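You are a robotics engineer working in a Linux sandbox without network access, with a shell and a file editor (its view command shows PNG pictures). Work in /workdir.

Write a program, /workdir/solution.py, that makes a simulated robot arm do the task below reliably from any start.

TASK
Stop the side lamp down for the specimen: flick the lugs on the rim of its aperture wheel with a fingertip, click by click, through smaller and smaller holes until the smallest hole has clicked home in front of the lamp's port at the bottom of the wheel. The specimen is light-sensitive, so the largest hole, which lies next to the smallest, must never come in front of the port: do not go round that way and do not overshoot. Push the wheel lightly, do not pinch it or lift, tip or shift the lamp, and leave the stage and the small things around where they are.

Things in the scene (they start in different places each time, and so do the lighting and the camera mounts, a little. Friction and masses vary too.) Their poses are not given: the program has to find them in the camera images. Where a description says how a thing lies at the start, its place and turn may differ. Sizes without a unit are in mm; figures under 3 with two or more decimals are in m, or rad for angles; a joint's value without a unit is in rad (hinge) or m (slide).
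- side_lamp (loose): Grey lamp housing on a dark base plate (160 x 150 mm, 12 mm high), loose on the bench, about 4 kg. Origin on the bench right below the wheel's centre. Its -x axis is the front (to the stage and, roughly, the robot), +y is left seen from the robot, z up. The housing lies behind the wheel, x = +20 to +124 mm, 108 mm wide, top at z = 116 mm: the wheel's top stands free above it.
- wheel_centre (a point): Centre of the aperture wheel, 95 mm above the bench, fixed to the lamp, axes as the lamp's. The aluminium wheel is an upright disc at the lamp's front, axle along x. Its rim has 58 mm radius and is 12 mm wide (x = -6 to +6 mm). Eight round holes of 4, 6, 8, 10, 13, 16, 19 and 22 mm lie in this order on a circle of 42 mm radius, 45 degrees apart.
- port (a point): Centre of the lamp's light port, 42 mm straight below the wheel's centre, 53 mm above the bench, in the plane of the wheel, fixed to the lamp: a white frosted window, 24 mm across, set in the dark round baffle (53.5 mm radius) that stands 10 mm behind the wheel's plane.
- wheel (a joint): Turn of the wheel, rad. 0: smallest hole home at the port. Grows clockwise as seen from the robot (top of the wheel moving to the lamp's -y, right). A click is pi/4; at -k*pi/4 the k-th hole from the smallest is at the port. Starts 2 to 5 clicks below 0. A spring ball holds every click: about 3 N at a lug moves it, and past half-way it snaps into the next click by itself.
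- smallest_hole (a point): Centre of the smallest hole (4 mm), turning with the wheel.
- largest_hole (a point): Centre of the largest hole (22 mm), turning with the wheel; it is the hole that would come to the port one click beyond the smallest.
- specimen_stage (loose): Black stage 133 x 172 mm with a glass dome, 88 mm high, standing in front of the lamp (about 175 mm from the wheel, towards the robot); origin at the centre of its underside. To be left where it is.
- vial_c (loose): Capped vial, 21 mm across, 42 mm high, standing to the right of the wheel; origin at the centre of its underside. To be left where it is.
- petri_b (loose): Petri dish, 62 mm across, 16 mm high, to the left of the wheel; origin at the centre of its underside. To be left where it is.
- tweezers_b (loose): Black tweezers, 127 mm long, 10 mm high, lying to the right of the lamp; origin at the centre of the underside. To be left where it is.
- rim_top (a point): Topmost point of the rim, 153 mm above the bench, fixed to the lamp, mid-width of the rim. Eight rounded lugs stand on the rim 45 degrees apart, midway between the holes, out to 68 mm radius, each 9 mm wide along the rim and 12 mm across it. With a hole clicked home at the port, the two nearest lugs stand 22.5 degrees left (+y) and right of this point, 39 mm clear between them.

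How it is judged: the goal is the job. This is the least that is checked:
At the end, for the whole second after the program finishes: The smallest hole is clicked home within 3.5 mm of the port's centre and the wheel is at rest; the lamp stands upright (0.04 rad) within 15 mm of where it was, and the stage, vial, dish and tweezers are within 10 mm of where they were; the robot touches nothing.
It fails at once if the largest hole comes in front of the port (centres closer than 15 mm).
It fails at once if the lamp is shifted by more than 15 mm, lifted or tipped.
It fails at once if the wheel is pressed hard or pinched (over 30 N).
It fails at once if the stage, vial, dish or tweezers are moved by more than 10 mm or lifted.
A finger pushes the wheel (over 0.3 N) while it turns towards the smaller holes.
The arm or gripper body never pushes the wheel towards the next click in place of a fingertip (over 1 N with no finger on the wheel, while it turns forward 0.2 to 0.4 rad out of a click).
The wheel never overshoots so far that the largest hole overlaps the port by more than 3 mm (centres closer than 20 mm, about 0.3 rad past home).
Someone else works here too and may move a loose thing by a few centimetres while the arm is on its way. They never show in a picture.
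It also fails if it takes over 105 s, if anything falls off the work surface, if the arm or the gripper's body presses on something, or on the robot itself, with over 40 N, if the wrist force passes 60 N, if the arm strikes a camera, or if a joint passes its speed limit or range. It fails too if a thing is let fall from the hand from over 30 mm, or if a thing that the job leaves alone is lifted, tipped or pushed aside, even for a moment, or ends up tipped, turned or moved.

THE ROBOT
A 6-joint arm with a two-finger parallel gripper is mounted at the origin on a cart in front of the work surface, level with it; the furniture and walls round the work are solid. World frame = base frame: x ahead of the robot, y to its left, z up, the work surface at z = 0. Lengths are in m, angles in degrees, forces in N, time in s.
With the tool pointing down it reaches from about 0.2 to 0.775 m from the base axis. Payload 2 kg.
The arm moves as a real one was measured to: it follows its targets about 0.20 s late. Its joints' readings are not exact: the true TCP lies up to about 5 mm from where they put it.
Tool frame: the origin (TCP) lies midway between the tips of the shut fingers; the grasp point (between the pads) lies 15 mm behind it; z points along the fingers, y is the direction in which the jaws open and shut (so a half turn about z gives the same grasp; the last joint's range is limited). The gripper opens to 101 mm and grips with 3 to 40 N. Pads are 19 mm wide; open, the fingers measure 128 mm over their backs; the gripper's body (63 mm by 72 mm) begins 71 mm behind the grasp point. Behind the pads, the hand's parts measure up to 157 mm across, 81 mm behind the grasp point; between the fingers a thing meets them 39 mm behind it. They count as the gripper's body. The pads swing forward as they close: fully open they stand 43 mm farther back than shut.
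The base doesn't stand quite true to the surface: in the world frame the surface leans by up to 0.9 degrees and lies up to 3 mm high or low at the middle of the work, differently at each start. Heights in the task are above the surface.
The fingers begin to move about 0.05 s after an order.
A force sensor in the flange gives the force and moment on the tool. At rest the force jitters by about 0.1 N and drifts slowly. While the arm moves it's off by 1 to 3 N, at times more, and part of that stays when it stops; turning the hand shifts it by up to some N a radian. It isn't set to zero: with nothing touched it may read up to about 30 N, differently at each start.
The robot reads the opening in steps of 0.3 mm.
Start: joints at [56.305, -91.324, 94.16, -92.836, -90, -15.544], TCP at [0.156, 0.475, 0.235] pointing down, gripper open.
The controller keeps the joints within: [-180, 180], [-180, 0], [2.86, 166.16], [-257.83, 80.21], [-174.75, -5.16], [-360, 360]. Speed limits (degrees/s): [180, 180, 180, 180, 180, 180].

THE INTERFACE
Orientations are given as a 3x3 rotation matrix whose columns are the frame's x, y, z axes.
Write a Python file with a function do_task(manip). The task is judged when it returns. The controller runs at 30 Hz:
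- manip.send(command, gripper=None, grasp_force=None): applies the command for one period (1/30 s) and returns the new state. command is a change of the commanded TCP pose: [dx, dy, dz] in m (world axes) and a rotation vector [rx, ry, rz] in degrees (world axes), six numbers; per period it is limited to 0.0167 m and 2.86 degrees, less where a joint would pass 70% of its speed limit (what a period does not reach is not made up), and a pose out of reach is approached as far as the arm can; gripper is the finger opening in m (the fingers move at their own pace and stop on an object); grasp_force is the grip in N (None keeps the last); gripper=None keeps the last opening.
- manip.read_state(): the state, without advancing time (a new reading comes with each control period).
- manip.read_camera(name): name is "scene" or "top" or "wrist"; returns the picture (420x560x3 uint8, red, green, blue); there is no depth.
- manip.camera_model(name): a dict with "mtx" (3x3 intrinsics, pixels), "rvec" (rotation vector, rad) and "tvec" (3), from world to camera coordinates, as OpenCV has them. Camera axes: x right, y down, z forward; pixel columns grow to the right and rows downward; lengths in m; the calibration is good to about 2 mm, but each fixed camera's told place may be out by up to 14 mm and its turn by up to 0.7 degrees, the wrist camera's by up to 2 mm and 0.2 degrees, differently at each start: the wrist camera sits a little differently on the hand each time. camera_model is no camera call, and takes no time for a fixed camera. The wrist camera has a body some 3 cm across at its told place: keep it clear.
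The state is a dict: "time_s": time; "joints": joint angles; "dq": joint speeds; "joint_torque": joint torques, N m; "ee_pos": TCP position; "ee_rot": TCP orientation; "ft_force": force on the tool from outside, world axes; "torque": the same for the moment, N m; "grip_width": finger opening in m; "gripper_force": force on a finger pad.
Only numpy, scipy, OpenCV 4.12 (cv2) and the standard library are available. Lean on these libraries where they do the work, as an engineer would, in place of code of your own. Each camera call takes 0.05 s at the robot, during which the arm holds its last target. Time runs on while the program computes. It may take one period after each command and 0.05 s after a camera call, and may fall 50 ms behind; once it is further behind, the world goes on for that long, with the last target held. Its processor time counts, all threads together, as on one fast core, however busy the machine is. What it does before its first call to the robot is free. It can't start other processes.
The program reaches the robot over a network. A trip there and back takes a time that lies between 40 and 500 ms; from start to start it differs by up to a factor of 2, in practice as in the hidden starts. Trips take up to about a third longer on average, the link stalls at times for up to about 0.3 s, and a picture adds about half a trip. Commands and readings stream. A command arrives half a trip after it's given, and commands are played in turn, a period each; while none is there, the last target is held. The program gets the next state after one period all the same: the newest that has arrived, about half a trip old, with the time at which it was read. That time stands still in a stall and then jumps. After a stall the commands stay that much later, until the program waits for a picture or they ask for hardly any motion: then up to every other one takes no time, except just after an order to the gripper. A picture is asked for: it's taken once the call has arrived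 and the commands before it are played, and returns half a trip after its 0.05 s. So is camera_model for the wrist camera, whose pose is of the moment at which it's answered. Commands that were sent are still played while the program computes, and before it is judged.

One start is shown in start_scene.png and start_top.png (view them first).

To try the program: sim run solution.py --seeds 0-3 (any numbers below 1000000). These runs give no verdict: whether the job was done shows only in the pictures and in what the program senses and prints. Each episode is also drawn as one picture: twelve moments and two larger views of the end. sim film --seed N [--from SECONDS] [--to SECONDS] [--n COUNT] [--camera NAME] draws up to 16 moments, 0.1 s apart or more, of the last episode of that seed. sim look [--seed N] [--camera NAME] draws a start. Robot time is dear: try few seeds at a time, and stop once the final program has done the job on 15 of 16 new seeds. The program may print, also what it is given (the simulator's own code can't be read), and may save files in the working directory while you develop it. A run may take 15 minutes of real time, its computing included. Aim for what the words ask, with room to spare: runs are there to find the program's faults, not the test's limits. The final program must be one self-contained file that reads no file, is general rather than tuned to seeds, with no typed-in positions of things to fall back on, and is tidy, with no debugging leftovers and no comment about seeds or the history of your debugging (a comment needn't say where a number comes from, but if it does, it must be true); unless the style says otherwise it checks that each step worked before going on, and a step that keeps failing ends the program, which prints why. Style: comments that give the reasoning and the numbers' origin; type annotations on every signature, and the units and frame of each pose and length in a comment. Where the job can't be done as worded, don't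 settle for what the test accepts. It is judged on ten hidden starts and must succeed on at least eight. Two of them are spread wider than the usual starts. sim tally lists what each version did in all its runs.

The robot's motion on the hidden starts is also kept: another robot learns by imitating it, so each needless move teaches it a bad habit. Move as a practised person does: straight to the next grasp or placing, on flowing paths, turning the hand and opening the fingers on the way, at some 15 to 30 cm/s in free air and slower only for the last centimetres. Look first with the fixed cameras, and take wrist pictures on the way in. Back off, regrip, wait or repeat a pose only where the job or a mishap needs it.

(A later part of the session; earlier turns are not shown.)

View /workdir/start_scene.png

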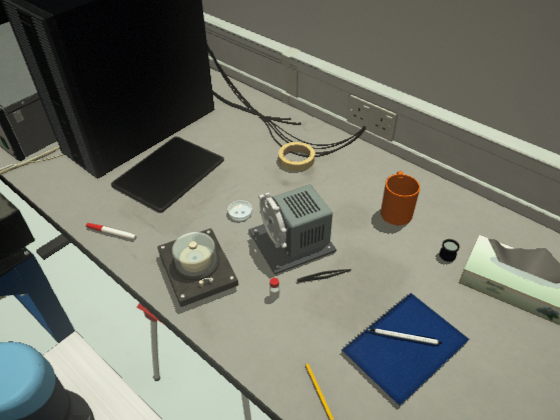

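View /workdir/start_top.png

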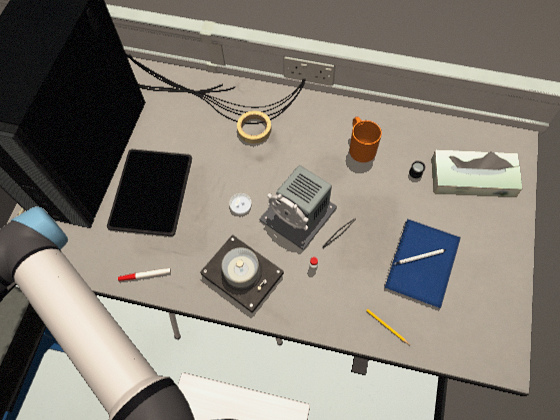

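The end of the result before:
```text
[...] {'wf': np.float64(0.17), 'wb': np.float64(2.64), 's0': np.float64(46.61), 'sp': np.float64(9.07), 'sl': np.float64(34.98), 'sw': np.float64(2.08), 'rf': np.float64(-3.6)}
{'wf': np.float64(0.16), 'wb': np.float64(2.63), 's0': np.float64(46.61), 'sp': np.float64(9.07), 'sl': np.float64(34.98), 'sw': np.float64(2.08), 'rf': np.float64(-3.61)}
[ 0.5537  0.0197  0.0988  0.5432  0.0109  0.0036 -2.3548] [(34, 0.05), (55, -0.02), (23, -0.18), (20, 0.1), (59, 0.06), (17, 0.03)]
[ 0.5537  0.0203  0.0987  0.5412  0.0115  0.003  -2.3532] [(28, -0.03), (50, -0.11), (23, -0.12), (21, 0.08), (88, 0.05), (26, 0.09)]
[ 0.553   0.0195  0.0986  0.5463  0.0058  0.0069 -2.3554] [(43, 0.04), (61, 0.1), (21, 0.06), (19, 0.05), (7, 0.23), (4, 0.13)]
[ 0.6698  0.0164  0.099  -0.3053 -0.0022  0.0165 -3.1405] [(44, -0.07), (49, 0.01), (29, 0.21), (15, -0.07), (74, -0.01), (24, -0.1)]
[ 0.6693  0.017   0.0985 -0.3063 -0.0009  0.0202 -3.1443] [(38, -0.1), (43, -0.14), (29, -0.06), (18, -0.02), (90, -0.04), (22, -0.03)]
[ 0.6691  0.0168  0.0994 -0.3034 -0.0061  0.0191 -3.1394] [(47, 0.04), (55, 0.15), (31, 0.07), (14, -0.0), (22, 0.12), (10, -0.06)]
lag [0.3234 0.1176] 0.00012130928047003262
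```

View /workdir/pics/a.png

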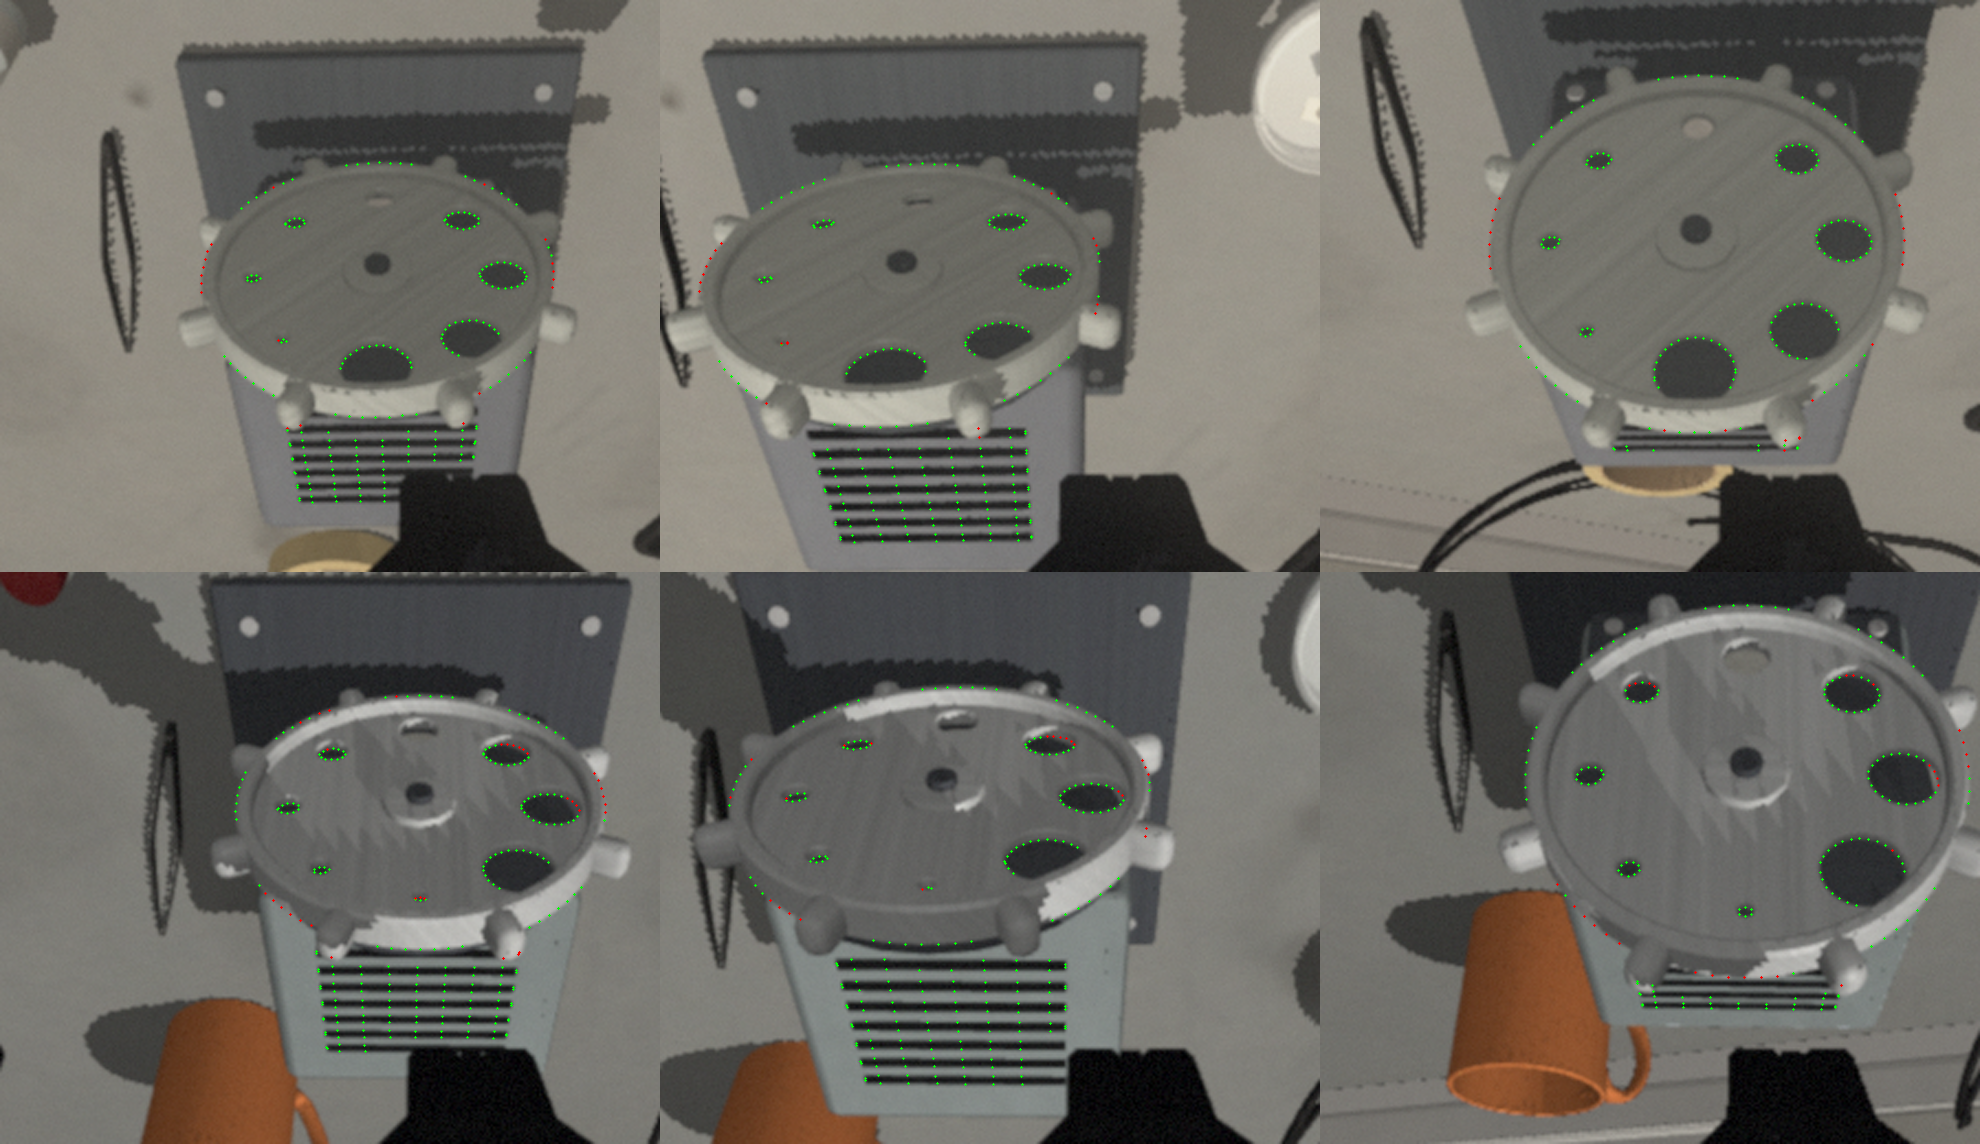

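```bash
cd /workdir; cat > solution.py <<'E'
"""Stop the side lamp down by flicking its aperture wheel, one click at a time.

The fixed cameras find the lamp by the vent slots in its top. The shut hand then hovers over
the wheel, leaning back so that the wrist camera sees the wheel's face. Each wrist picture
gives the wheel's pose and the hole at the port, and is followed by one flick, until a
picture shows the smallest hole at home.

Lengths are in m, angles in rad, forces in N and times in s. Frames:
  world  the robot's base frame
  wheel  origin at the wheel's centre, fixed to the lamp: x to the back, y left, z up
  tool   origin at the TCP, z along the fingers, y along the jaws, x to the wrist camera
"""
from dataclasses import dataclass
from typing import Any, Optional

import cv2
import numpy as np
from scipy.interpolate import PchipInterpolator
from scipy.ndimage import map_coordinates
from scipy.optimize import least_squares
from scipy.spatial.transform import Rotation

# ---- The lamp, from the task's description (m, wheel frame unless stated) ----
CLICK = np.pi / 4
WHEEL_HEIGHT = 0.095        # above the bench
HOUSING_HEIGHT = 0.116      # above the bench
HOLE_CIRCLE = 0.042
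HOLE_RADII = np.array([4, 6, 8, 10, 13, 16, 19, 22]) / 2000
RIM_RADIUS = 0.058
RIM_HALF_WIDTH = 0.006
LUG_RADIUS = 0.068
HOME_TOLERANCE = 0.06       # rad; 2.5 mm at the holes, where the task allows 3.5 mm

# ---- The lamp, measured in wrist pictures (m, wheel frame) ----
WEB_HALF_WIDTH = 0.00125    # the holes are in a thin web, recessed in the rim
RIM_OUTLINE_X = 0.0048      # the rim's edges are rounded, so its outline lies inside +-6 mm
RIM_INNER_RADIUS = 0.052    # taken a little small: it only decides what the rim hides
SCREW_RADIUS = 0.0045       # the dark screw on the hub ...
SCREW_DROP = 0.008          # ... stands proud, so from above it seems this far below centre
SLOT_X = 0.0453 + 0.00907 * np.arange(7)
SLOT_HALF_WIDTH = 0.002
SLOT_HALF_LENGTH = 0.035

# ---- The hand ----
PERIOD = 1 / 30
# Leaning 30 degrees lets the wrist camera look into the holes from where the hand works.
LEAN = np.radians(30)
# With that lean, the fingertip's edge on the camera's side is its lowest part, and this edge
# works the lugs. Its middle (m, tool frame), and half the shut tip's width along it:
TIP_EDGE = np.array([0.0085, 0.0, 0.0])
TIP_HALF_WIDTH = 0.013
CRUISE_SPEED = 0.28         # m/s
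TURN_SPEED = np.radians(55)  # rad/s; the base turns the other way, so the last joint does twice this
SETTLE_TIME = 0.3           # the arm follows 0.2 s late, and a picture needs a known pose
FLICK_FORCE_LIMIT = 15.0    # a click takes 3 N and the sensor errs by 3 N; 30 N harms the wheel
TRAVEL_FORCE_LIMIT = 25.0   # turning the hand shifts the reading by some N a radian

# ---- Places of the middle of the tip's edge (m, wheel frame) ----
# The first look rests on the fixed cameras, which err by up to 3 cm, and the lamp may be moved
# meanwhile: stay 17 mm above the highest a lug can stand, and back enough to see all the wheel.
FIRST_LOOK = np.array([-0.025, 0.045, 0.085])
# The tip's underside rises more gently to the back than its face does to the front, so the
# edge runs a little ahead of the rim's middle, where an error in x costs least depth.
TRACK_X = -0.0015
# Lugs are 10 mm high: running 4 mm off the rim leaves about as much room either way.
TRACK_RADIUS = RIM_RADIUS + 0.004
# Above the gap to the left of the upper left lug, whose flank is at y = 29 mm.
HOVER = np.array([TRACK_X, 0.049, 0.075])
LAST_LOOK = np.array([-0.015, 0.0, 0.088])

MAX_TRIES = 3               # of any one step


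class TaskError(Exception):
    """A step kept failing, or going on would not be safe."""


@dataclass
class Camera:
    """A pinhole camera at the moment of a picture."""
    mtx: np.ndarray         # intrinsics, px
    rot: np.ndarray         # the camera's axes as columns, world frame
    pos: np.ndarray         # m, world frame

    def project(self, points: np.ndarray) -> np.ndarray:
        """Pixels of points (m, world frame)."""
        rays = (points - self.pos) @ self.rot @ self.mtx.T
        return rays[..., :2] / rays[..., 2:]

    def rectify(self, image: np.ndarray, corner: np.ndarray, across: np.ndarray,
                down: np.ndarray, size: tuple[int, int]) -> np.ndarray:
        """Resample a plane: pixel (u, v) shows corner + u*across + v*down (m, world frame)."""
        homography = self.mtx @ self.rot.T @ np.column_stack([across, down, corner - self.pos])
        return cv2.warpPerspective(image, homography, size, borderMode=cv2.BORDER_REPLICATE,
                                   flags=cv2.INTER_LINEAR | cv2.WARP_INVERSE_MAP)


@dataclass
class Wheel:
    """The wheel frame's pose, and the wheel's turn in it."""
    centre: np.ndarray      # m, world frame
    euler: np.ndarray       # yaw, pitch, roll; rad, world frame
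    turn: float = 0.0       # rad, 0 with the smallest hole at the port

    @property
    def rot(self) -> np.ndarray:
        """The wheel frame's axes as columns, world frame."""
        return Rotation.from_euler("ZYX", self.euler).as_matrix()

    @property
    def clicks_left(self) -> int:
        return round(-self.turn / CLICK)

    def to_world(self, points: np.ndarray) -> np.ndarray:
        """Points (m) from the wheel frame to the world frame."""
        return points @ self.rot.T + self.centre

    def to_local(self, points: np.ndarray) -> np.ndarray:
        """Points (m) from the world frame to the wheel frame."""
        return (points - self.centre) @ self.rot

    def hand_rotation(self) -> Rotation:
        """Tool orientation (world frame): jaws along the rim, leaning back to the lamp's front."""
        return Rotation.from_euler("ZY", [self.euler[0], np.pi - LEAN])


def told_camera(manip: Any, name: str) -> Camera:
    model = manip.camera_model(name)
    rot = cv2.Rodrigues(np.asarray(model["rvec"], float))[0].T
    return Camera(np.asarray(model["mtx"], float), rot, -rot @ np.ravel(model["tvec"]))


def grey_picture(manip: Any, name: str) -> np.ndarray:
    return cv2.cvtColor(manip.read_camera(name), cv2.COLOR_RGB2GRAY).astype(np.float32)


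def radial(angle: Any) -> np.ndarray:
    """Unit vectors (wheel frame) at angles (rad) clockwise from the top, seen from the front."""
    angle = np.asarray(angle, float)
    return np.stack([np.zeros_like(angle), -np.sin(angle), np.cos(angle)], axis=-1)


# --------------------------------------------------------------------------------------------
# Finding the lamp with the fixed cameras
# --------------------------------------------------------------------------------------------

GRID = 0.002                # m per pixel of rectified views: about what the fixed cameras resolve
VENT_SIZE = 49              # px; just inside the housing's top
# The vents look the same after a half turn; the lamp's front is the side towards the robot.
VENT_YAWS = np.radians(np.arange(-72, 73, 3))
MIN_VENT_SCORE = 0.5        # correlation; the real vents gave 0.65 and more


def vent_template(yaw: float) -> np.ndarray:
    """The vent slots of a lamp at this yaw (rad); rows run along world x, columns along y."""
    fine = (np.arange(4 * VENT_SIZE) - (4 * VENT_SIZE - 1) / 2) * GRID / 4
    rows, cols = np.meshgrid(fine, fine, indexing="ij")
    x = np.cos(yaw) * rows + np.sin(yaw) * cols + SLOT_X.mean()
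    y = np.cos(yaw) * cols - np.sin(yaw) * rows
    slots = (abs(x[..., None] - SLOT_X).min(-1) < SLOT_HALF_WIDTH) & (abs(y) < SLOT_HALF_LENGTH)
    image = cv2.resize((~slots).astype(np.float32), (VENT_SIZE, VENT_SIZE),
                       interpolation=cv2.INTER_AREA)
    return cv2.GaussianBlur(image, (0, 0), 0.6)


VENT_TEMPLATES = [vent_template(yaw) for yaw in VENT_YAWS]


def match_vents(image: np.ndarray, camera: Camera) -> tuple[float, Wheel]:
    """The best match of the vents, and the wheel's pose that follows from it."""
    # The bench as far as the arm can work it: x 0.35 to 0.95, y -0.4 to 0.4 (m, world frame).
    corner = np.array([0.35, -0.4, HOUSING_HEIGHT])
    across, down = np.array([0, GRID, 0]), np.array([GRID, 0, 0])
    view = camera.rectify(image, corner, across, down, (400, 300))
    peaks = [cv2.minMaxLoc(cv2.matchTemplate(view, template, cv2.TM_CCOEFF_NORMED))
             for template in VENT_TEMPLATES]
    best = int(np.argmax([peak[1] for peak in peaks]))
    _, score, _, (u, v) = peaks[best]
    vents = corner + (u + VENT_SIZE // 2) * across + (v + VENT_SIZE // 2) * down
    yaw = VENT_YAWS[best]
    centre = vents[:2] - SLOT_X.mean() * np.array([np.cos(yaw), np.sin(yaw)])
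    return score, Wheel(np.append(centre, WHEEL_HEIGHT), np.array([yaw, 0.0, 0.0]))


def find_lamp(manip: Any) -> Optional[Wheel]:
    """The wheel's rough pose from the two fixed cameras, or None if neither sees the lamp."""
    matches = [match_vents(grey_picture(manip, name), told_camera(manip, name))
               for name in ("top", "scene")]
    best = max(matches, key=lambda match: match[0])[1]
    # The cameras err independently by up to 3 cm each, so average them where they agree.
    agreed = [wheel for score, wheel in matches
              if score > MIN_VENT_SCORE and np.linalg.norm(wheel.centre - best.centre) < 0.06]
    if not agreed:
        return None
    return Wheel(np.mean([wheel.centre for wheel in agreed], axis=0),
                 np.mean([wheel.euler for wheel in agreed], axis=0))


# --------------------------------------------------------------------------------------------
# Measuring the wheel with the wrist camera
# --------------------------------------------------------------------------------------------

FACE_RADIUS = 25            # px of GRID; the part of the face that lies inside the rim
MIN_FACE_SCORE = 0.55
MIN_EDGE_SHARE = 0.6        # of the holes' edges, and of the slots', that must lie on the fit
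HOLE, RIM, SLOT = range(3)  # kinds of edge


def face_template(clicks_left: int) -> np.ndarray:
    """The wheel's face from the front: dark holes, but for the one at the white port."""
    fine = (np.arange(8 * FACE_RADIUS + 4) - 4 * FACE_RADIUS - 1.5) * GRID / 4
    y, z = np.meshgrid(-fine, -fine)
    dark = np.hypot(y, z + SCREW_DROP) < SCREW_RADIUS
    for hole, radius in enumerate(HOLE_RADII):
        if hole != clicks_left:
            _, hole_y, hole_z = HOLE_CIRCLE * radial(np.pi + (hole - clicks_left) * CLICK)
            dark |= np.hypot(y - hole_y, z - hole_z) < radius - WEB_HALF_WIDTH / 2
    return cv2.resize((~dark).astype(np.float32), None, fx=0.25, fy=0.25,
                      interpolation=cv2.INTER_AREA)


FACE_TEMPLATES = [face_template(clicks) for clicks in range(8)]
FACE_MASK = cv2.circle(np.zeros_like(FACE_TEMPLATES[0]), (FACE_RADIUS, FACE_RADIUS),
                       FACE_RADIUS, 1, -1)


def match_face(image: np.ndarray, camera: Camera, guess: Wheel) -> tuple[float, Wheel]:
    """Search 8 cm round the guess for the wheel's face, in all of its eight clicks."""
    across, down = guess.rot @ [0, -GRID, 0], guess.rot @ [0, 0, -GRID]
    half_u, half_v = FACE_RADIUS + 40, FACE_RADIUS + 6
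    corners = [guess.to_world(np.array([depth, half_u * GRID, half_v * GRID]))
               for depth in np.linspace(-0.08, 0.08, 17)]
    # In the logarithm a hole has the same contrast in light and in shadow.
    log_image = np.log(image + 10)
    views = np.vstack([camera.rectify(log_image, corner, across, down, (2 * half_u, 2 * half_v))
                       for corner in corners])
    scores = np.array([cv2.matchTemplate(views, template, cv2.TM_CCOEFF_NORMED, mask=FACE_MASK)
                       for template in FACE_TEMPLATES])
    scores[~np.isfinite(scores)] = 0
    straddles = np.arange(scores.shape[1]) % (2 * half_v) >= 2 * (half_v - FACE_RADIUS)
    scores[:, straddles] = 0
    clicks, row, u = np.unravel_index(np.argmax(scores), scores.shape)
    view, v = divmod(row, 2 * half_v)
    centre = corners[view] + (u + FACE_RADIUS) * across + (v + FACE_RADIUS) * down
    return float(scores.max()), Wheel(centre, guess.euler, -clicks * CLICK)


def model_edges(wheel: Wheel, eye: np.ndarray) -> tuple[np.ndarray, np.ndarray, np.ndarray]:
    """Edge points that the lamp shows to an eye (all m, wheel frame).

    Returns the points, their normals from the dark side to the bright, and their kinds.
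    """
    def off_axis(points: np.ndarray, x: float, axis: Any = 0.0) -> np.ndarray:
        """How far from an axis along x the lines of sight to the points cross the plane at x."""
        crossing = points + (eye - points) * (x - points[:, :1]) / (eye[0] - points[:, :1])
        return np.linalg.norm((crossing - axis)[:, 1:], axis=1)

    parts = []
    for hole, radius in enumerate(HOLE_RADII):
        if hole == wheel.clicks_left:
            continue
        middle = HOLE_CIRCLE * radial(np.pi + hole * CLICK + wheel.turn)
        normals = radial(np.arange(0, 2 * np.pi, 0.002 / radius))
        # The dark patch is where one sees through both the web's front and its back.
        for x in (-WEB_HALF_WIDTH, WEB_HALF_WIDTH):
            points = middle + radius * normals + [x, 0, 0]
            seen = ((off_axis(points, -x, middle) < radius)
                    & (off_axis(points, -RIM_HALF_WIDTH) < RIM_INNER_RADIUS))
            parts.append((points[seen], normals[seen], np.full(seen.sum(), HOLE)))

    # Between the lugs, the outline is the rim's back edge where its tread shows, else its front.
    outward = radial((CLICK * np.arange(8)[:, None] + np.linspace(-0.2, 0.2, 7)).ravel()
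                     + wheel.turn)
    points = RIM_RADIUS * outward
    points[:, 0] = np.where(outward @ eye > RIM_RADIUS, RIM_OUTLINE_X, -RIM_OUTLINE_X)
    parts.append((points, -outward, np.full(len(points), RIM)))

    z = HOUSING_HEIGHT - WHEEL_HEIGHT
    for side in (-1, 1):
        flanks = [(x + side * SLOT_HALF_WIDTH, y, z)
                  for x in SLOT_X for y in np.linspace(-0.03, 0.03, 7)]
        ends = [(x + dx, side * SLOT_HALF_LENGTH, z) for x in SLOT_X for dx in (-0.0005, 0.0005)]
        for points, normal in ((np.array(flanks), (side, 0, 0)), (np.array(ends), (0, side, 0))):
            points = points[off_axis(points, RIM_HALF_WIDTH) > LUG_RADIUS]
            parts.append((points, np.tile(normal, (len(points), 1)), np.full(len(points), SLOT)))
    points, normals, kinds = (np.concatenate(column) for column in zip(*parts))
    return points, normals, kinds


def edge_offsets(image: np.ndarray, pixels: np.ndarray, normals: np.ndarray,
                 reach: float) -> np.ndarray:
    """Offsets (px) along the normals to the steepest dark-to-bright edge in reach; NaN if none."""
    steps = np.arange(-reach - 1, reach + 1.25, 0.5)
    samples = pixels[:, None] + normals[:, None] * steps[:, None]
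    profiles = map_coordinates(image, [samples[..., 1], samples[..., 0]], order=1, mode="nearest")
    slopes = profiles[:, 2:] - profiles[:, :-2]
    peak = np.argmax(slopes[:, 1:-1], axis=1) + 1
    before, top, after = (slopes[np.arange(len(peak)), peak + i] for i in (-1, 0, 1))
    offsets = steps[peak + 1] + 0.25 * (before - after) / np.minimum(before - 2 * top + after, -1e-6)
    # Three grey levels a pixel stands clear of the noise in the smoothed picture.
    return np.where((top >= before) & (top >= after) & (top > 3), offsets, np.nan)


def refine_wheel(image: np.ndarray, camera: Camera, wheel: Wheel, tip_pixel: np.ndarray,
                 reach: float, used_kinds: tuple[int, ...]) -> tuple[Wheel, np.ndarray]:
    """Fit the model to the edges within reach (px); also give the share that fits, by kind."""
    points, normals, kinds = model_edges(wheel, wheel.to_local(camera.pos))
    pixels = camera.project(wheel.to_world(points))
    below_tip = pixels[:, 1] - tip_pixel[1]
    # The fingers enter from the picture's bottom as a wedge, some 60 px wide at the tip.
    hidden = (below_tip > -5) & (abs(pixels[:, 0] - tip_pixel[0]) < 36 + 0.7 * below_tip)
    inside = ((pixels > 3) & (pixels < np.array(image.shape[::-1]) - 4)).all(axis=1)
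    keep = inside & ~hidden & np.isin(kinds, used_kinds)
    points, normals, kinds, pixels = points[keep], normals[keep], kinds[keep], pixels[keep]

    # Perspective keeps tangents, not normals: build the picture's normals from the tangents.
    tangents = np.cross(normals, np.where((kinds == SLOT)[:, None], [0, 0, 1], [1, 0, 0]))
    along, outward = (camera.project(wheel.to_world(points + 1e-4 * step)) - pixels
                      for step in (tangents, normals))
    across = along[:, ::-1] * [1, -1] / np.linalg.norm(along, axis=1, keepdims=True)
    across *= np.sign((across * outward).sum(axis=1, keepdims=True))
    offsets = edge_offsets(image, pixels, across, reach)
    found = np.isfinite(offsets)

    def misses(params: np.ndarray) -> np.ndarray:
        """Distances (px) from the model's edges to those found."""
        spin = Rotation.from_rotvec([params[6] - wheel.turn, 0, 0]).as_matrix()
        turned = np.where((kinds == HOLE)[:, None], points @ spin.T, points)
        moved = camera.project(Wheel(params[:3], params[3:6]).to_world(turned)) - pixels
        return (moved * across).sum(axis=1) - offsets

    def residuals(params: np.ndarray) -> np.ndarray:
        # Weak priors: the lamp stands on a bench within about 1 degree and 1 cm of true.
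        return np.r_[misses(params)[found], params[4:6] / 0.02, (params[2] - WHEEL_HEIGHT) / 0.01]

    params = least_squares(residuals, np.r_[wheel.centre, wheel.euler, wheel.turn], loss="cauchy",
                           f_scale=0.7, x_scale=[0.001] * 3 + [0.01] * 4, ftol=1e-3, max_nfev=10).x
    fits = abs(misses(params)) < 1
    # Fewer than 20 points of a kind are too few to trust, and count against the share.
    shares = np.bincount(kinds, fits, 3) / np.maximum(np.bincount(kinds, minlength=3), 20)
    return Wheel(params[:3], params[3:6], params[6]), shares


def measure_wheel(image: np.ndarray, camera: Camera, guess: Wheel,
                  tip_pixel: np.ndarray) -> Optional[Wheel]:
    """The wheel's pose and turn from one wrist picture, or None if it does not show clearly."""
    score, wheel = match_face(image, camera, guess)
    if score < MIN_FACE_SCORE:
        return None
    # The slots repeat every 8 px, so they join in only once the wheel has brought the fit close.
    for reach, kinds in ((7, (HOLE, RIM)), (3, (HOLE, RIM)),
                         (3, (HOLE, RIM, SLOT)), (2, (HOLE, RIM, SLOT))):
        wheel, shares = refine_wheel(image, camera, wheel, tip_pixel, reach, kinds)
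    return wheel if min(shares[HOLE], shares[SLOT]) > MIN_EDGE_SHARE else None


# --------------------------------------------------------------------------------------------
# Moving
# --------------------------------------------------------------------------------------------

class Hand:
    """The shut gripper with its camera, moved by the middle of its fingertip's lowest edge."""

    def __init__(self, manip: Any) -> None:
        self.manip = manip
        camera = told_camera(manip, "wrist")
        self.read_pose()
        to_tool = self.rot.inv().as_matrix()
        # The wrist camera with its pose in the tool frame, which saves a trip at each picture.
        self.mount = Camera(camera.mtx, to_tool @ camera.rot, to_tool @ (camera.pos - self.tcp))
        self.edge = TIP_EDGE    # m, tool frame

    def read_pose(self) -> None:
        """Take the pose of the arm at rest as the commanded one, so that no error adds up."""
        state = self.manip.read_state()
        self.tcp = np.array(state["ee_pos"])                # m, world frame
        self.rot = Rotation.from_matrix(state["ee_rot"])    # world frame

    @property
    def tip(self) -> np.ndarray:
        """The commanded place of the tip's edge (m, world frame)."""
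        return self.tcp + self.rot.apply(self.edge)

    def play(self, tips: np.ndarray, goal_rot: Rotation, turned: np.ndarray, limit: float) -> bool:
        """Send the tip through one point a period (m, world frame), then let the arm settle.

        turned is the share of the turn to goal_rot at each point. Stops and returns False
        if the force changes by more than limit (N).
        """
        rest_force = np.array(self.manip.read_state()["ft_force"])
        turn = (goal_rot * self.rot.inv()).as_rotvec()
        rots = Rotation.from_rotvec(np.outer(turned, turn)) * self.rot
        tcps = tips - rots.apply(self.edge)
        for step in range(len(tips) + round(SETTLE_TIME / PERIOD)):
            i = min(step, len(tips) - 1)
            command = np.r_[tcps[i] - self.tcp, (rots[i] * self.rot.inv()).as_rotvec(degrees=True)]
            state = self.manip.send(command, gripper=0.0 if step == 0 else None)
            self.tcp, self.rot = tcps[i], rots[i]
            if np.linalg.norm(state["ft_force"] - rest_force) > limit:
                return False
        return True

    def glide(self, goal: np.ndarray, goal_rot: Rotation, limit: float = TRAVEL_FORCE_LIMIT) -> None:
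        """Take the tip straight to goal (m, world frame), turning the hand on the way."""
        duration = max(np.linalg.norm(goal - self.tip) / CRUISE_SPEED,
                       (goal_rot * self.rot.inv()).magnitude() / TURN_SPEED)
        # A steady speed, eased in and out over 0.6 s.
        speed = np.convolve(np.ones(int(duration / PERIOD) + 1), np.hanning(round(0.6 / PERIOD)))
        share = np.cumsum(speed) / speed.sum()
        if not self.play(self.tip + np.outer(share, goal - self.tip), goal_rot, share, limit):
            raise TaskError("the hand met something in free air")

    def look(self, guess: Wheel) -> Optional[Wheel]:
        """Measure the wheel, and where the fingertip really is, from one wrist picture."""
        image = cv2.GaussianBlur(grey_picture(self.manip, "wrist"), (0, 0), 0.7)
        self.read_pose()
        self.sight_edge(image)
        camera = Camera(self.mount.mtx, self.rot.as_matrix() @ self.mount.rot,
                        self.tcp + self.rot.apply(self.mount.pos))
        return measure_wheel(image, camera, guess, self.mount.project(self.edge))

    def sight_edge(self, image: np.ndarray) -> None:
        """Move the tip's edge to where the picture shows it.

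        The camera's told pose errs by up to 2.7 mm at the tip, much of the room over the rim.
        Seen in the same picture, tip and wheel err alike, and the error across the view cancels.
        """
        pixels = self.mount.project(TIP_EDGE + np.outer(np.linspace(-0.009, 0.009, 15), [0, 1, 0]))
        upward = np.tile([0.0, -1.0], (len(pixels), 1))
        offsets = edge_offsets(np.log(image + 10) * 30, pixels, upward, reach=7)
        offsets = offsets[np.isfinite(offsets)]
        # Against a dark background the edge may not show as a line; then keep the last value.
        if len(offsets) >= 10 and np.subtract(*np.percentile(offsets, [75, 25])) < 1:
            depth = (TIP_EDGE - self.mount.pos) @ self.mount.rot[:, 2]
            shift = np.median(offsets) * depth / self.mount.mtx[1, 1]
            self.edge = TIP_EDGE - shift * self.mount.rot[:, 1]


def flick_path(start: np.ndarray, last: bool) -> tuple[np.ndarray, np.ndarray]:
    """One flick from start: the tip's place each period (m, wheel frame), and the share turned.

    The tip drops in left of the upper left lug and carries it over the top like a gear's
    tooth. It leaves from the middle of the gap at the top, with the lug past half-way but
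    short of its next click: the spring does the rest, and the tip cannot drive it too far.
    """
    def on_track(degrees: float) -> np.ndarray:
        """The tip with its leading corner on the track, this far clockwise from the top."""
        return TRACK_RADIUS * radial(np.radians(degrees)) + [TRACK_X, TIP_HALF_WIDTH, 0]

    # Legs as (duration, end point); the push runs at about 5 cm/s.
    legs = [(0.40, np.array([TRACK_X, 0.049, 0.055])),
            (0.25, on_track(-28)),
            (0.25, on_track(-15)),
            (0.25, on_track(-2)),
            (0.25, np.array([TRACK_X, 0.002, TRACK_RADIUS])),
            (0.25, np.array([TRACK_X, 0.0, 0.073]))]
    if last:
        legs += [(0.35, LAST_LOOK)]
    else:
        legs += [(0.20, np.array([TRACK_X, 0.015, 0.078])), (0.40, HOVER)]
    distance = np.linalg.norm(HOVER - start)
    if distance > 0.003:
        legs.insert(0, (0.2 + distance / 0.15, HOVER))

    # PCHIP never swings beyond its points, and a repeated point starts and ends it at rest.
    times = np.cumsum([0.0] + [duration for duration, _ in legs])
    points = [start] + [point for _, point in legs]
    path = PchipInterpolator(np.r_[-1, times, times[-1] + 1], [start] + points + [points[-1]])
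    ticks = np.arange(PERIOD, times[-1] + PERIOD, PERIOD)
    return path(ticks), np.sin(np.pi / 2 * np.minimum(ticks / times[1], 1)) ** 2


def flick(hand: Hand, wheel: Wheel) -> None:
    """Push the wheel on by one click; if it resists, lift straight out for a new look."""
    path, turned = flick_path(wheel.to_local(hand.tip), last=wheel.clicks_left == 1)
    if not hand.play(wheel.to_world(path), wheel.hand_rotation(), turned, FLICK_FORCE_LIMIT):
        print("The flick met too much force; lifting out.")
        clear = np.append(wheel.to_local(hand.tip)[:2], FIRST_LOOK[2])
        hand.glide(wheel.to_world(clear), hand.rot, limit=np.inf)


# --------------------------------------------------------------------------------------------
# The job
# --------------------------------------------------------------------------------------------

def sight_wheel(manip: Any, hand: Hand, guess: Wheel) -> Wheel:
    """Measure the wheel from where the hand is; change the view only if that is not good enough."""
    for attempt in range(1, MAX_TRIES + 1):
        wheel = hand.look(guess)
        # From more than 4 cm off, the view is cropped or slanted: good to steer by, not to touch.
        if wheel is not None and np.linalg.norm(wheel.centre - guess.centre) < 0.04:
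            return wheel
        if attempt == MAX_TRIES:
            break
        if wheel is not None:
            print("The lamp has been moved; following it.")
            guess, view = wheel, HOVER
        else:
            print("The wheel does not show clearly; looking from farther back.")
            guess, view = find_lamp(manip) or guess, FIRST_LOOK + [-0.02 * attempt, 0, 0]
        hand.glide(guess.to_world(view), guess.hand_rotation())
    raise TaskError("the wrist camera cannot make out the wheel")


def stop_down(manip: Any) -> None:
    hand = Hand(manip)
    rough = next(filter(None, (find_lamp(manip) for _ in range(MAX_TRIES))), None)
    if rough is None:
        raise TaskError("the fixed cameras cannot find the lamp")
    hand.glide(rough.to_world(FIRST_LOOK), rough.hand_rotation())
    wheel = sight_wheel(manip, hand, rough)
    if manip.read_state()["grip_width"] > 0.003:
        raise TaskError("the fingers have not shut")

    misses = 0
    while wheel.clicks_left > 0:
        before = wheel.clicks_left
        print(f"Clicks to go: {before}")
        if before == len(HOLE_RADII) - 1:
            raise TaskError("the largest hole is at the port")
        flick(hand, wheel)
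        wheel = sight_wheel(manip, hand, wheel)
        misses = 0 if wheel.clicks_left < before else misses + 1
        if wheel.clicks_left > before:
            raise TaskError("the wheel has turned to a larger hole")
        if misses == MAX_TRIES:
            raise TaskError(f"the wheel has not moved in {MAX_TRIES} flicks")

    # The spring may still be drawing the wheel home; another flick would bring the largest hole.
    for _ in range(MAX_TRIES):
        if abs(wheel.turn) < HOME_TOLERANCE:
            print(f"The smallest hole is home, {1000 * HOLE_CIRCLE * abs(wheel.turn):.1f} mm off centre.")
            return
        wheel = sight_wheel(manip, hand, wheel)
    raise TaskError(f"the wheel rests {wheel.turn:+.2f} rad from home")


def do_task(manip: Any) -> None:
    try:
        stop_down(manip)
    except TaskError as error:
        print(f"Stopped: {error}.")
E
cat > dev/t2.py <<'E'
import sys,glob,pickle,time;sys.path.insert(0,'.')
from solution import *
import solution as S
cv2.setNumThreads(1)
np.set_printoptions(precision=4,suppress=True,linewidth=150)
rw=S.refine_wheel
def w(*a):
    global sh
    r=rw(*a); sh=r[1]; return r
S.refine_wheel=w
for f in sorted(glob.glob('data/p1_*')):
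    d=pickle.load(open(f,'rb'))
    for i,(im,m,s) in enumerate(d['pics']):
        R=cv2.Rodrigues(m['rvec'])[0]; cam=Camera(m['mtx'],R.T,-R.T@m['tvec'])
        g=cv2.GaussianBlur(cv2.cvtColor(im,cv2.COLOR_RGB2GRAY).astype(np.float32),(0,0),.7)
        G=Wheel(np.r_[d['p'],.095],np.array([d['yaw'],0,0]))
        t=time.time(); sc=match_face(g,cam,G)[0];t1=time.time()
        W=measure_wheel(g,cam,G,np.array([312,216])); print(round(sc,2),W,sh,round(t1-t,2),round(time.time()-t1,2))
        h=Hand.__new__(Hand); T=s['ee_rot'].T; h.mount=Camera(cam.mtx,T@cam.rot,T@(cam.pos-s['ee_pos'])); h.edge=None; h.sight_edge(g); print('   edge',h.edge)
from scipy.signal import lfilter
p,_=flick_path(HOVER,False); p=np.vstack([p,[p[-1]]*10]); a=np.exp(-PERIOD/.118); y=lfilter([1-a],[1,-a],p-HOVER,axis=0)+HOVER
for c,r in zip(p,y):
    yy=np.clip(0,r[1]-.013,r[1]+.013); print((c[1:]*1e3).round(1),(r[1:]*1e3).round(1),'rim clr',round(np.hypot(yy,r[2])*1e3-58,1))
E
python3 dev/t2.py
```

```text
0.92 Wheel(centre=array([0.5549, 0.0204, 0.0987]), euler=array([0.5427, 0.0114, 0.0036]), turn=np.float64(-2.3529916556793684)) [1.     0.7321 1.    ] 0.4 0.42
   edge None
0.88 Wheel(centre=array([0.5549, 0.0211, 0.0986]), euler=array([0.5408, 0.0114, 0.0022]), turn=np.float64(-2.3510828567605477)) [0.9688 0.7857 1.    ] 0.35 0.48
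   edge [0.009  0.     0.0002]
0.65 Wheel(centre=array([0.5554, 0.021 , 0.0986]), euler=array([0.54  , 0.0145, 0.005 ]), turn=np.float64(-2.3561187031083137)) [0.8158 0.717  1.    ] 0.4 0.47
   edge None
0.93 None [1.     0.7143 0.    ] 0.4 0.47
   edge None
0.88 Wheel(centre=array([0.6711, 0.016 , 0.0989]), euler=array([-0.3055, -0.0022,  0.0164]), turn=np.float64(-3.139576286349508)) [0.8846 0.7321 1.    ] 0.39 0.46
   edge [0.0089 0.     0.0001]
0.79 Wheel(centre=array([0.6706, 0.0165, 0.0983]), euler=array([-0.3071, -0.001 ,  0.0185]), turn=np.float64(-3.1436504276683954)) [0.871  0.7857 1.    ] 0.4 0.48
   edge [ 0.0083 -0.     -0.0001]
0.54 None [0.871  0.7857 1.    ] 0.39 0.39
   edge None
0.92 None [0.9027 0.75   0.2   ] 0.4 0.48
   edge None
[49.  74.6] [49.  74.9] rim clr 25.1
[49.  73.5] [49.  74.6] rim clr 24.8
[49.  71.9] [49.  73.9] rim clr 24.2
[49.  69.9] [49.  72.9] rim clr 23.3
[49.  67.6] [49.  71.6] rim clr 22.1
[49.  65.1] [49. 70.] rim clr 20.7
[49.  62.6] [49.  68.2] rim clr 19.1
[49.  60.3] [49.  66.2] rim clr 17.4
[49.  58.2] [49.  64.3] rim clr 15.7
[49.  56.6] [49.  62.4] rim clr 14.0
[49.  55.4] [49.  60.7] rim clr 12.5
[49. 55.] [49.  59.3] rim clr 11.4
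[48.8 54.9] [49.  58.2] rim clr 10.4
[48.3 54.9] [48.8 57.4] rim clr 9.6
[47.4 54.8] [48.5 56.8] rim clr 8.9
[46.4 54.8] [47.9 56.3] rim clr 8.2
[45.2 54.8] [47.3 55.9] rim clr 7.6
[44.  54.8] [46.5 55.6] rim clr 6.9
[42.7 54.7] [45.5 55.4] rim clr 6.3
[41.5 54.8] [44.5 55.3] rim clr 5.6
[40.  55.2] [43.4 55.2] rim clr 5.1
[38.4 55.9] [42.2 55.4] rim clr 4.6
[36.6 56.7] [40.8 55.7] rim clr 4.3
[34.7 57.7] [39.3 56.2] rim clr 4.0
[32.8 58.6] [37.7 56.8] rim clr 3.9
[30.9 59.3] [36.  57.4] rim clr 3.9
[29.  59.9] [34.3 58. ] rim clr 3.8
[27.2 60.3] [32.6 58.6] rim clr 3.8
[25.4 60.7] [30.8 59.1] rim clr 3.7
[23.5 61. ] [29.  59.6] rim clr 3.7
[21.6 61.4] [27.2 60. ] rim clr 3.7
[19.8 61.6] [25.4 60.4] rim clr 3.7
[17.9 61.8] [23.5 60.8] rim clr 3.7
[16.1 61.9] [21.7 61.1] rim clr 3.7
[14.2 62. ] [19.9 61.3] rim clr 3.7
[12.2 62. ] [18.  61.4] rim clr 3.6
[10. 62.] [16.  61.6] rim clr 3.7
[ 7.8 62. ] [14.  61.7] rim clr 3.7
[ 5.8 62. ] [12.  61.8] rim clr 3.8
[ 4.1 62. ] [10.  61.8] rim clr 3.8
[ 2.8 62. ] [ 8.3 61.9] rim clr 3.9
[ 2. 62.] [ 6.7 61.9] rim clr 3.9
[ 1.6 62.4] [ 5.4 62. ] rim clr 4.0
[ 1.2 63.5] [ 4.4 62.4] rim clr 4.4
[ 0.8 65.1] [ 3.5 63.1] rim clr 5.1
[ 0.5 67. ] [ 2.8 64. ] rim clr 6.0
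[ 0.3 69. ] [ 2.1 65.3] rim clr 7.3
[ 0.1 70.8] [ 1.6 66.6] rim clr 8.6
[ 0.  72.4] [ 1.2 68.1] rim clr 10.1
[ 0.2 73.5] [ 1.  69.4] rim clr 11.4
[ 1.6 74.7] [ 1.1 70.7] rim clr 12.7
[ 4.  75.8] [ 1.9 71.9] rim clr 13.9
[ 7.1 76.8] [ 3.1 73.1] rim clr 15.1
[10.4 77.5] [ 4.9 74.2] rim clr 16.2
[13.6 77.9] [ 7.1 75.1] rim clr 17.1
[16.4 78. ] [ 9.4 75.8] rim clr 17.8
[19.5 77.9] [11.9 76.3] rim clr 18.3
[22.9 77.7] [14.6 76.7] rim clr 18.7
[26.6 77.4] [17.5 76.8] rim clr 19.0
[30.4 77.1] [20.7 76.9] rim clr 19.3
[34.1 76.7] [24.  76.8] rim clr 19.6
[37.7 76.3] [27.4 76.7] rim clr 20.0
[41.  75.9] [30.7 76.5] rim clr 20.6
[43.9 75.6] [34.  76.3] rim clr 21.1
[46.3 75.3] [37.  76.1] rim clr 21.8
[48.  75.1] [39.7 75.8] rim clr 22.4
[48.9 75. ] [42.  75.6] rim clr 23.0
[49. 75.] [43.7 75.5] rim clr 23.5
[49. 75.] [45.  75.4] rim clr 23.9
[49. 75.] [46.  75.3] rim clr 24.2
[49. 75.] [46.7 75.2] rim clr 24.4
[49. 75.] [47.3 75.2] rim clr 24.6
[49. 75.] [47.7 75.1] rim clr 24.7
[49. 75.] [48.  75.1] rim clr 24.9
[49. 75.] [48.3 75.1] rim clr 24.9
[49. 75.] [48.4 75. ] rim clr 25.0
[49. 75.] [48.6 75. ] rim clr 25.0
[49. 75.] [48.7 75. ] rim clr 25.1
```

```bash
cd /workdir; cat > dev/t3.py <<'E'
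import sys,glob,pickle,time;sys.path.insert(0,'.')
from solution import *
np.set_printoptions(precision=1,suppress=True,linewidth=150)
for f in sorted(glob.glob('data/p1_*')):
    d=pickle.load(open(f,'rb'))
    for i,(im,m,s) in enumerate(d['pics']):
        R=cv2.Rodrigues(m['rvec'])[0]; cam=Camera(m['mtx'],R.T,-R.T@m['tvec'])
        g=cv2.GaussianBlur(cv2.cvtColor(im,cv2.COLOR_RGB2GRAY).astype(np.float32),(0,0),.7)
        T=s['ee_rot'].T; mount=Camera(cam.mtx,T@cam.rot,T@(cam.pos-s['ee_pos']))
        px=mount.project(TIP_EDGE + np.outer(np.linspace(-0.009, 0.009, 15), [0, 1, 0]))
        print(px[7],edge_offsets(np.log(g+10)*30,px,np.tile([0,-1.],(15,1)),7)); print(g[208:228,300], im[225:235,300:320].mean())
E
python3 dev/t3.py
```

```text
[311.1 216.7] [ 4.   4.   4.   4.   4.2  4.1  4.1  4.1  4.3 -0.6  1.1  1.1  1.1  1.1  1.3]
[ 51.1  76.  100.7 106.1  85.9  54.9  39.   33.4  30.3  30.2  29.3  27.7  27.   27.   28.   27.3  26.9  27.4  26.4  25.3] 25.566666666666666
[311.  216.7] [ 1.2  1.1  1.1  1.  -0.7 -0.2  0.2  0.2 -0.  -0.8  1.   1.1  1.1  1.1  1.2]
[147.1 147.9 147.5 146.8 146.6 145.7 135.4 102.3  59.9  39.3  34.4  32.8  32.2  31.9  33.1  32.4  30.7  31.1  31.2  30.4] 30.676666666666666
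[311.1 216.7] [ 1.3  1.8  2.1  2.8  3.3  0.2  0.1  0.1 -0.5 -0.9  1.   1.1  1.1  1.1  1.2]
[125.1 145.1 153.8 156.  146.1 114.5  71.9  43.   30.1  26.9  26.3  25.3  25.2  26.6  25.4  26.4  26.5  23.5  21.8  24.2] 23.388333333333332
[311.  216.7] [ 2.8  1.9  1.1  1.1 -0.6 -0.2  0.2  0.2 -0.  -0.8  1.   1.   1.   1.1  1.2]
[117.3 117.9 119.8 126.9 133.7 133.9 124.   92.9  54.5  37.7  33.8  33.9  33.1  31.1  31.9  33.6  33.9  31.4  30.6  30.8] 29.498333333333335
[311.1 216.6] [ 0.7  1.   0.5  0.8  0.9  1.   1.2  0.8  0.9  0.9  1.1  0.7  0.5  0.8 -0.1]
[ 89.6  48.9  37.3  65.2 101.6 116.7  98.2  60.   25.4   7.9   6.6   9.9   8.    7.7   9.1   8.2   8.9   8.    7.1   7.6] 7.648333333333333
[311.  216.7] [-0.3 -0.5 -0.5 -0.5 -0.4 -1.3 -2.8 -1.1 -1.  -1.2 -2.7 -1.  -0.5 -0.4 -0.5]
[136.7 137.7 137.  136.3 137.2 137.5 137.8 128.4  91.8  40.2  12.3   5.8   4.3   5.    6.6   7.2   6.6   9.    9.1   5.2] 8.153333333333334
[311.1 216.7] [ 5.9  5.8  5.8  5.8  5.9  5.8 -3.1 -1.4 -1.3 -1.6 -2.8  5.9  5.8  5.9 -0. ]
[135.2 126.5  96.2  54.5  29.7  25.3  28.5  32.7  28.2  15.3   7.1   7.4   7.7   8.6   9.2  11.   10.8   9.6   8.8   6.7] 7.951666666666667
[311.1 216.7] [-0.2 -0.2 -0.2 -0.4 -0.4 -1.  -3.  -1.4 -1.5 -1.5 -2.2 -1.5 -0.5 -0.4 -0.3]
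[111.6 112.1 112.7 113.2 112.3 108.2 100.1  95.1  74.3  33.5  11.1   7.2   9.    8.3   7.1   8.2   9.3   7.6   8.4   9.8] 8.075
```

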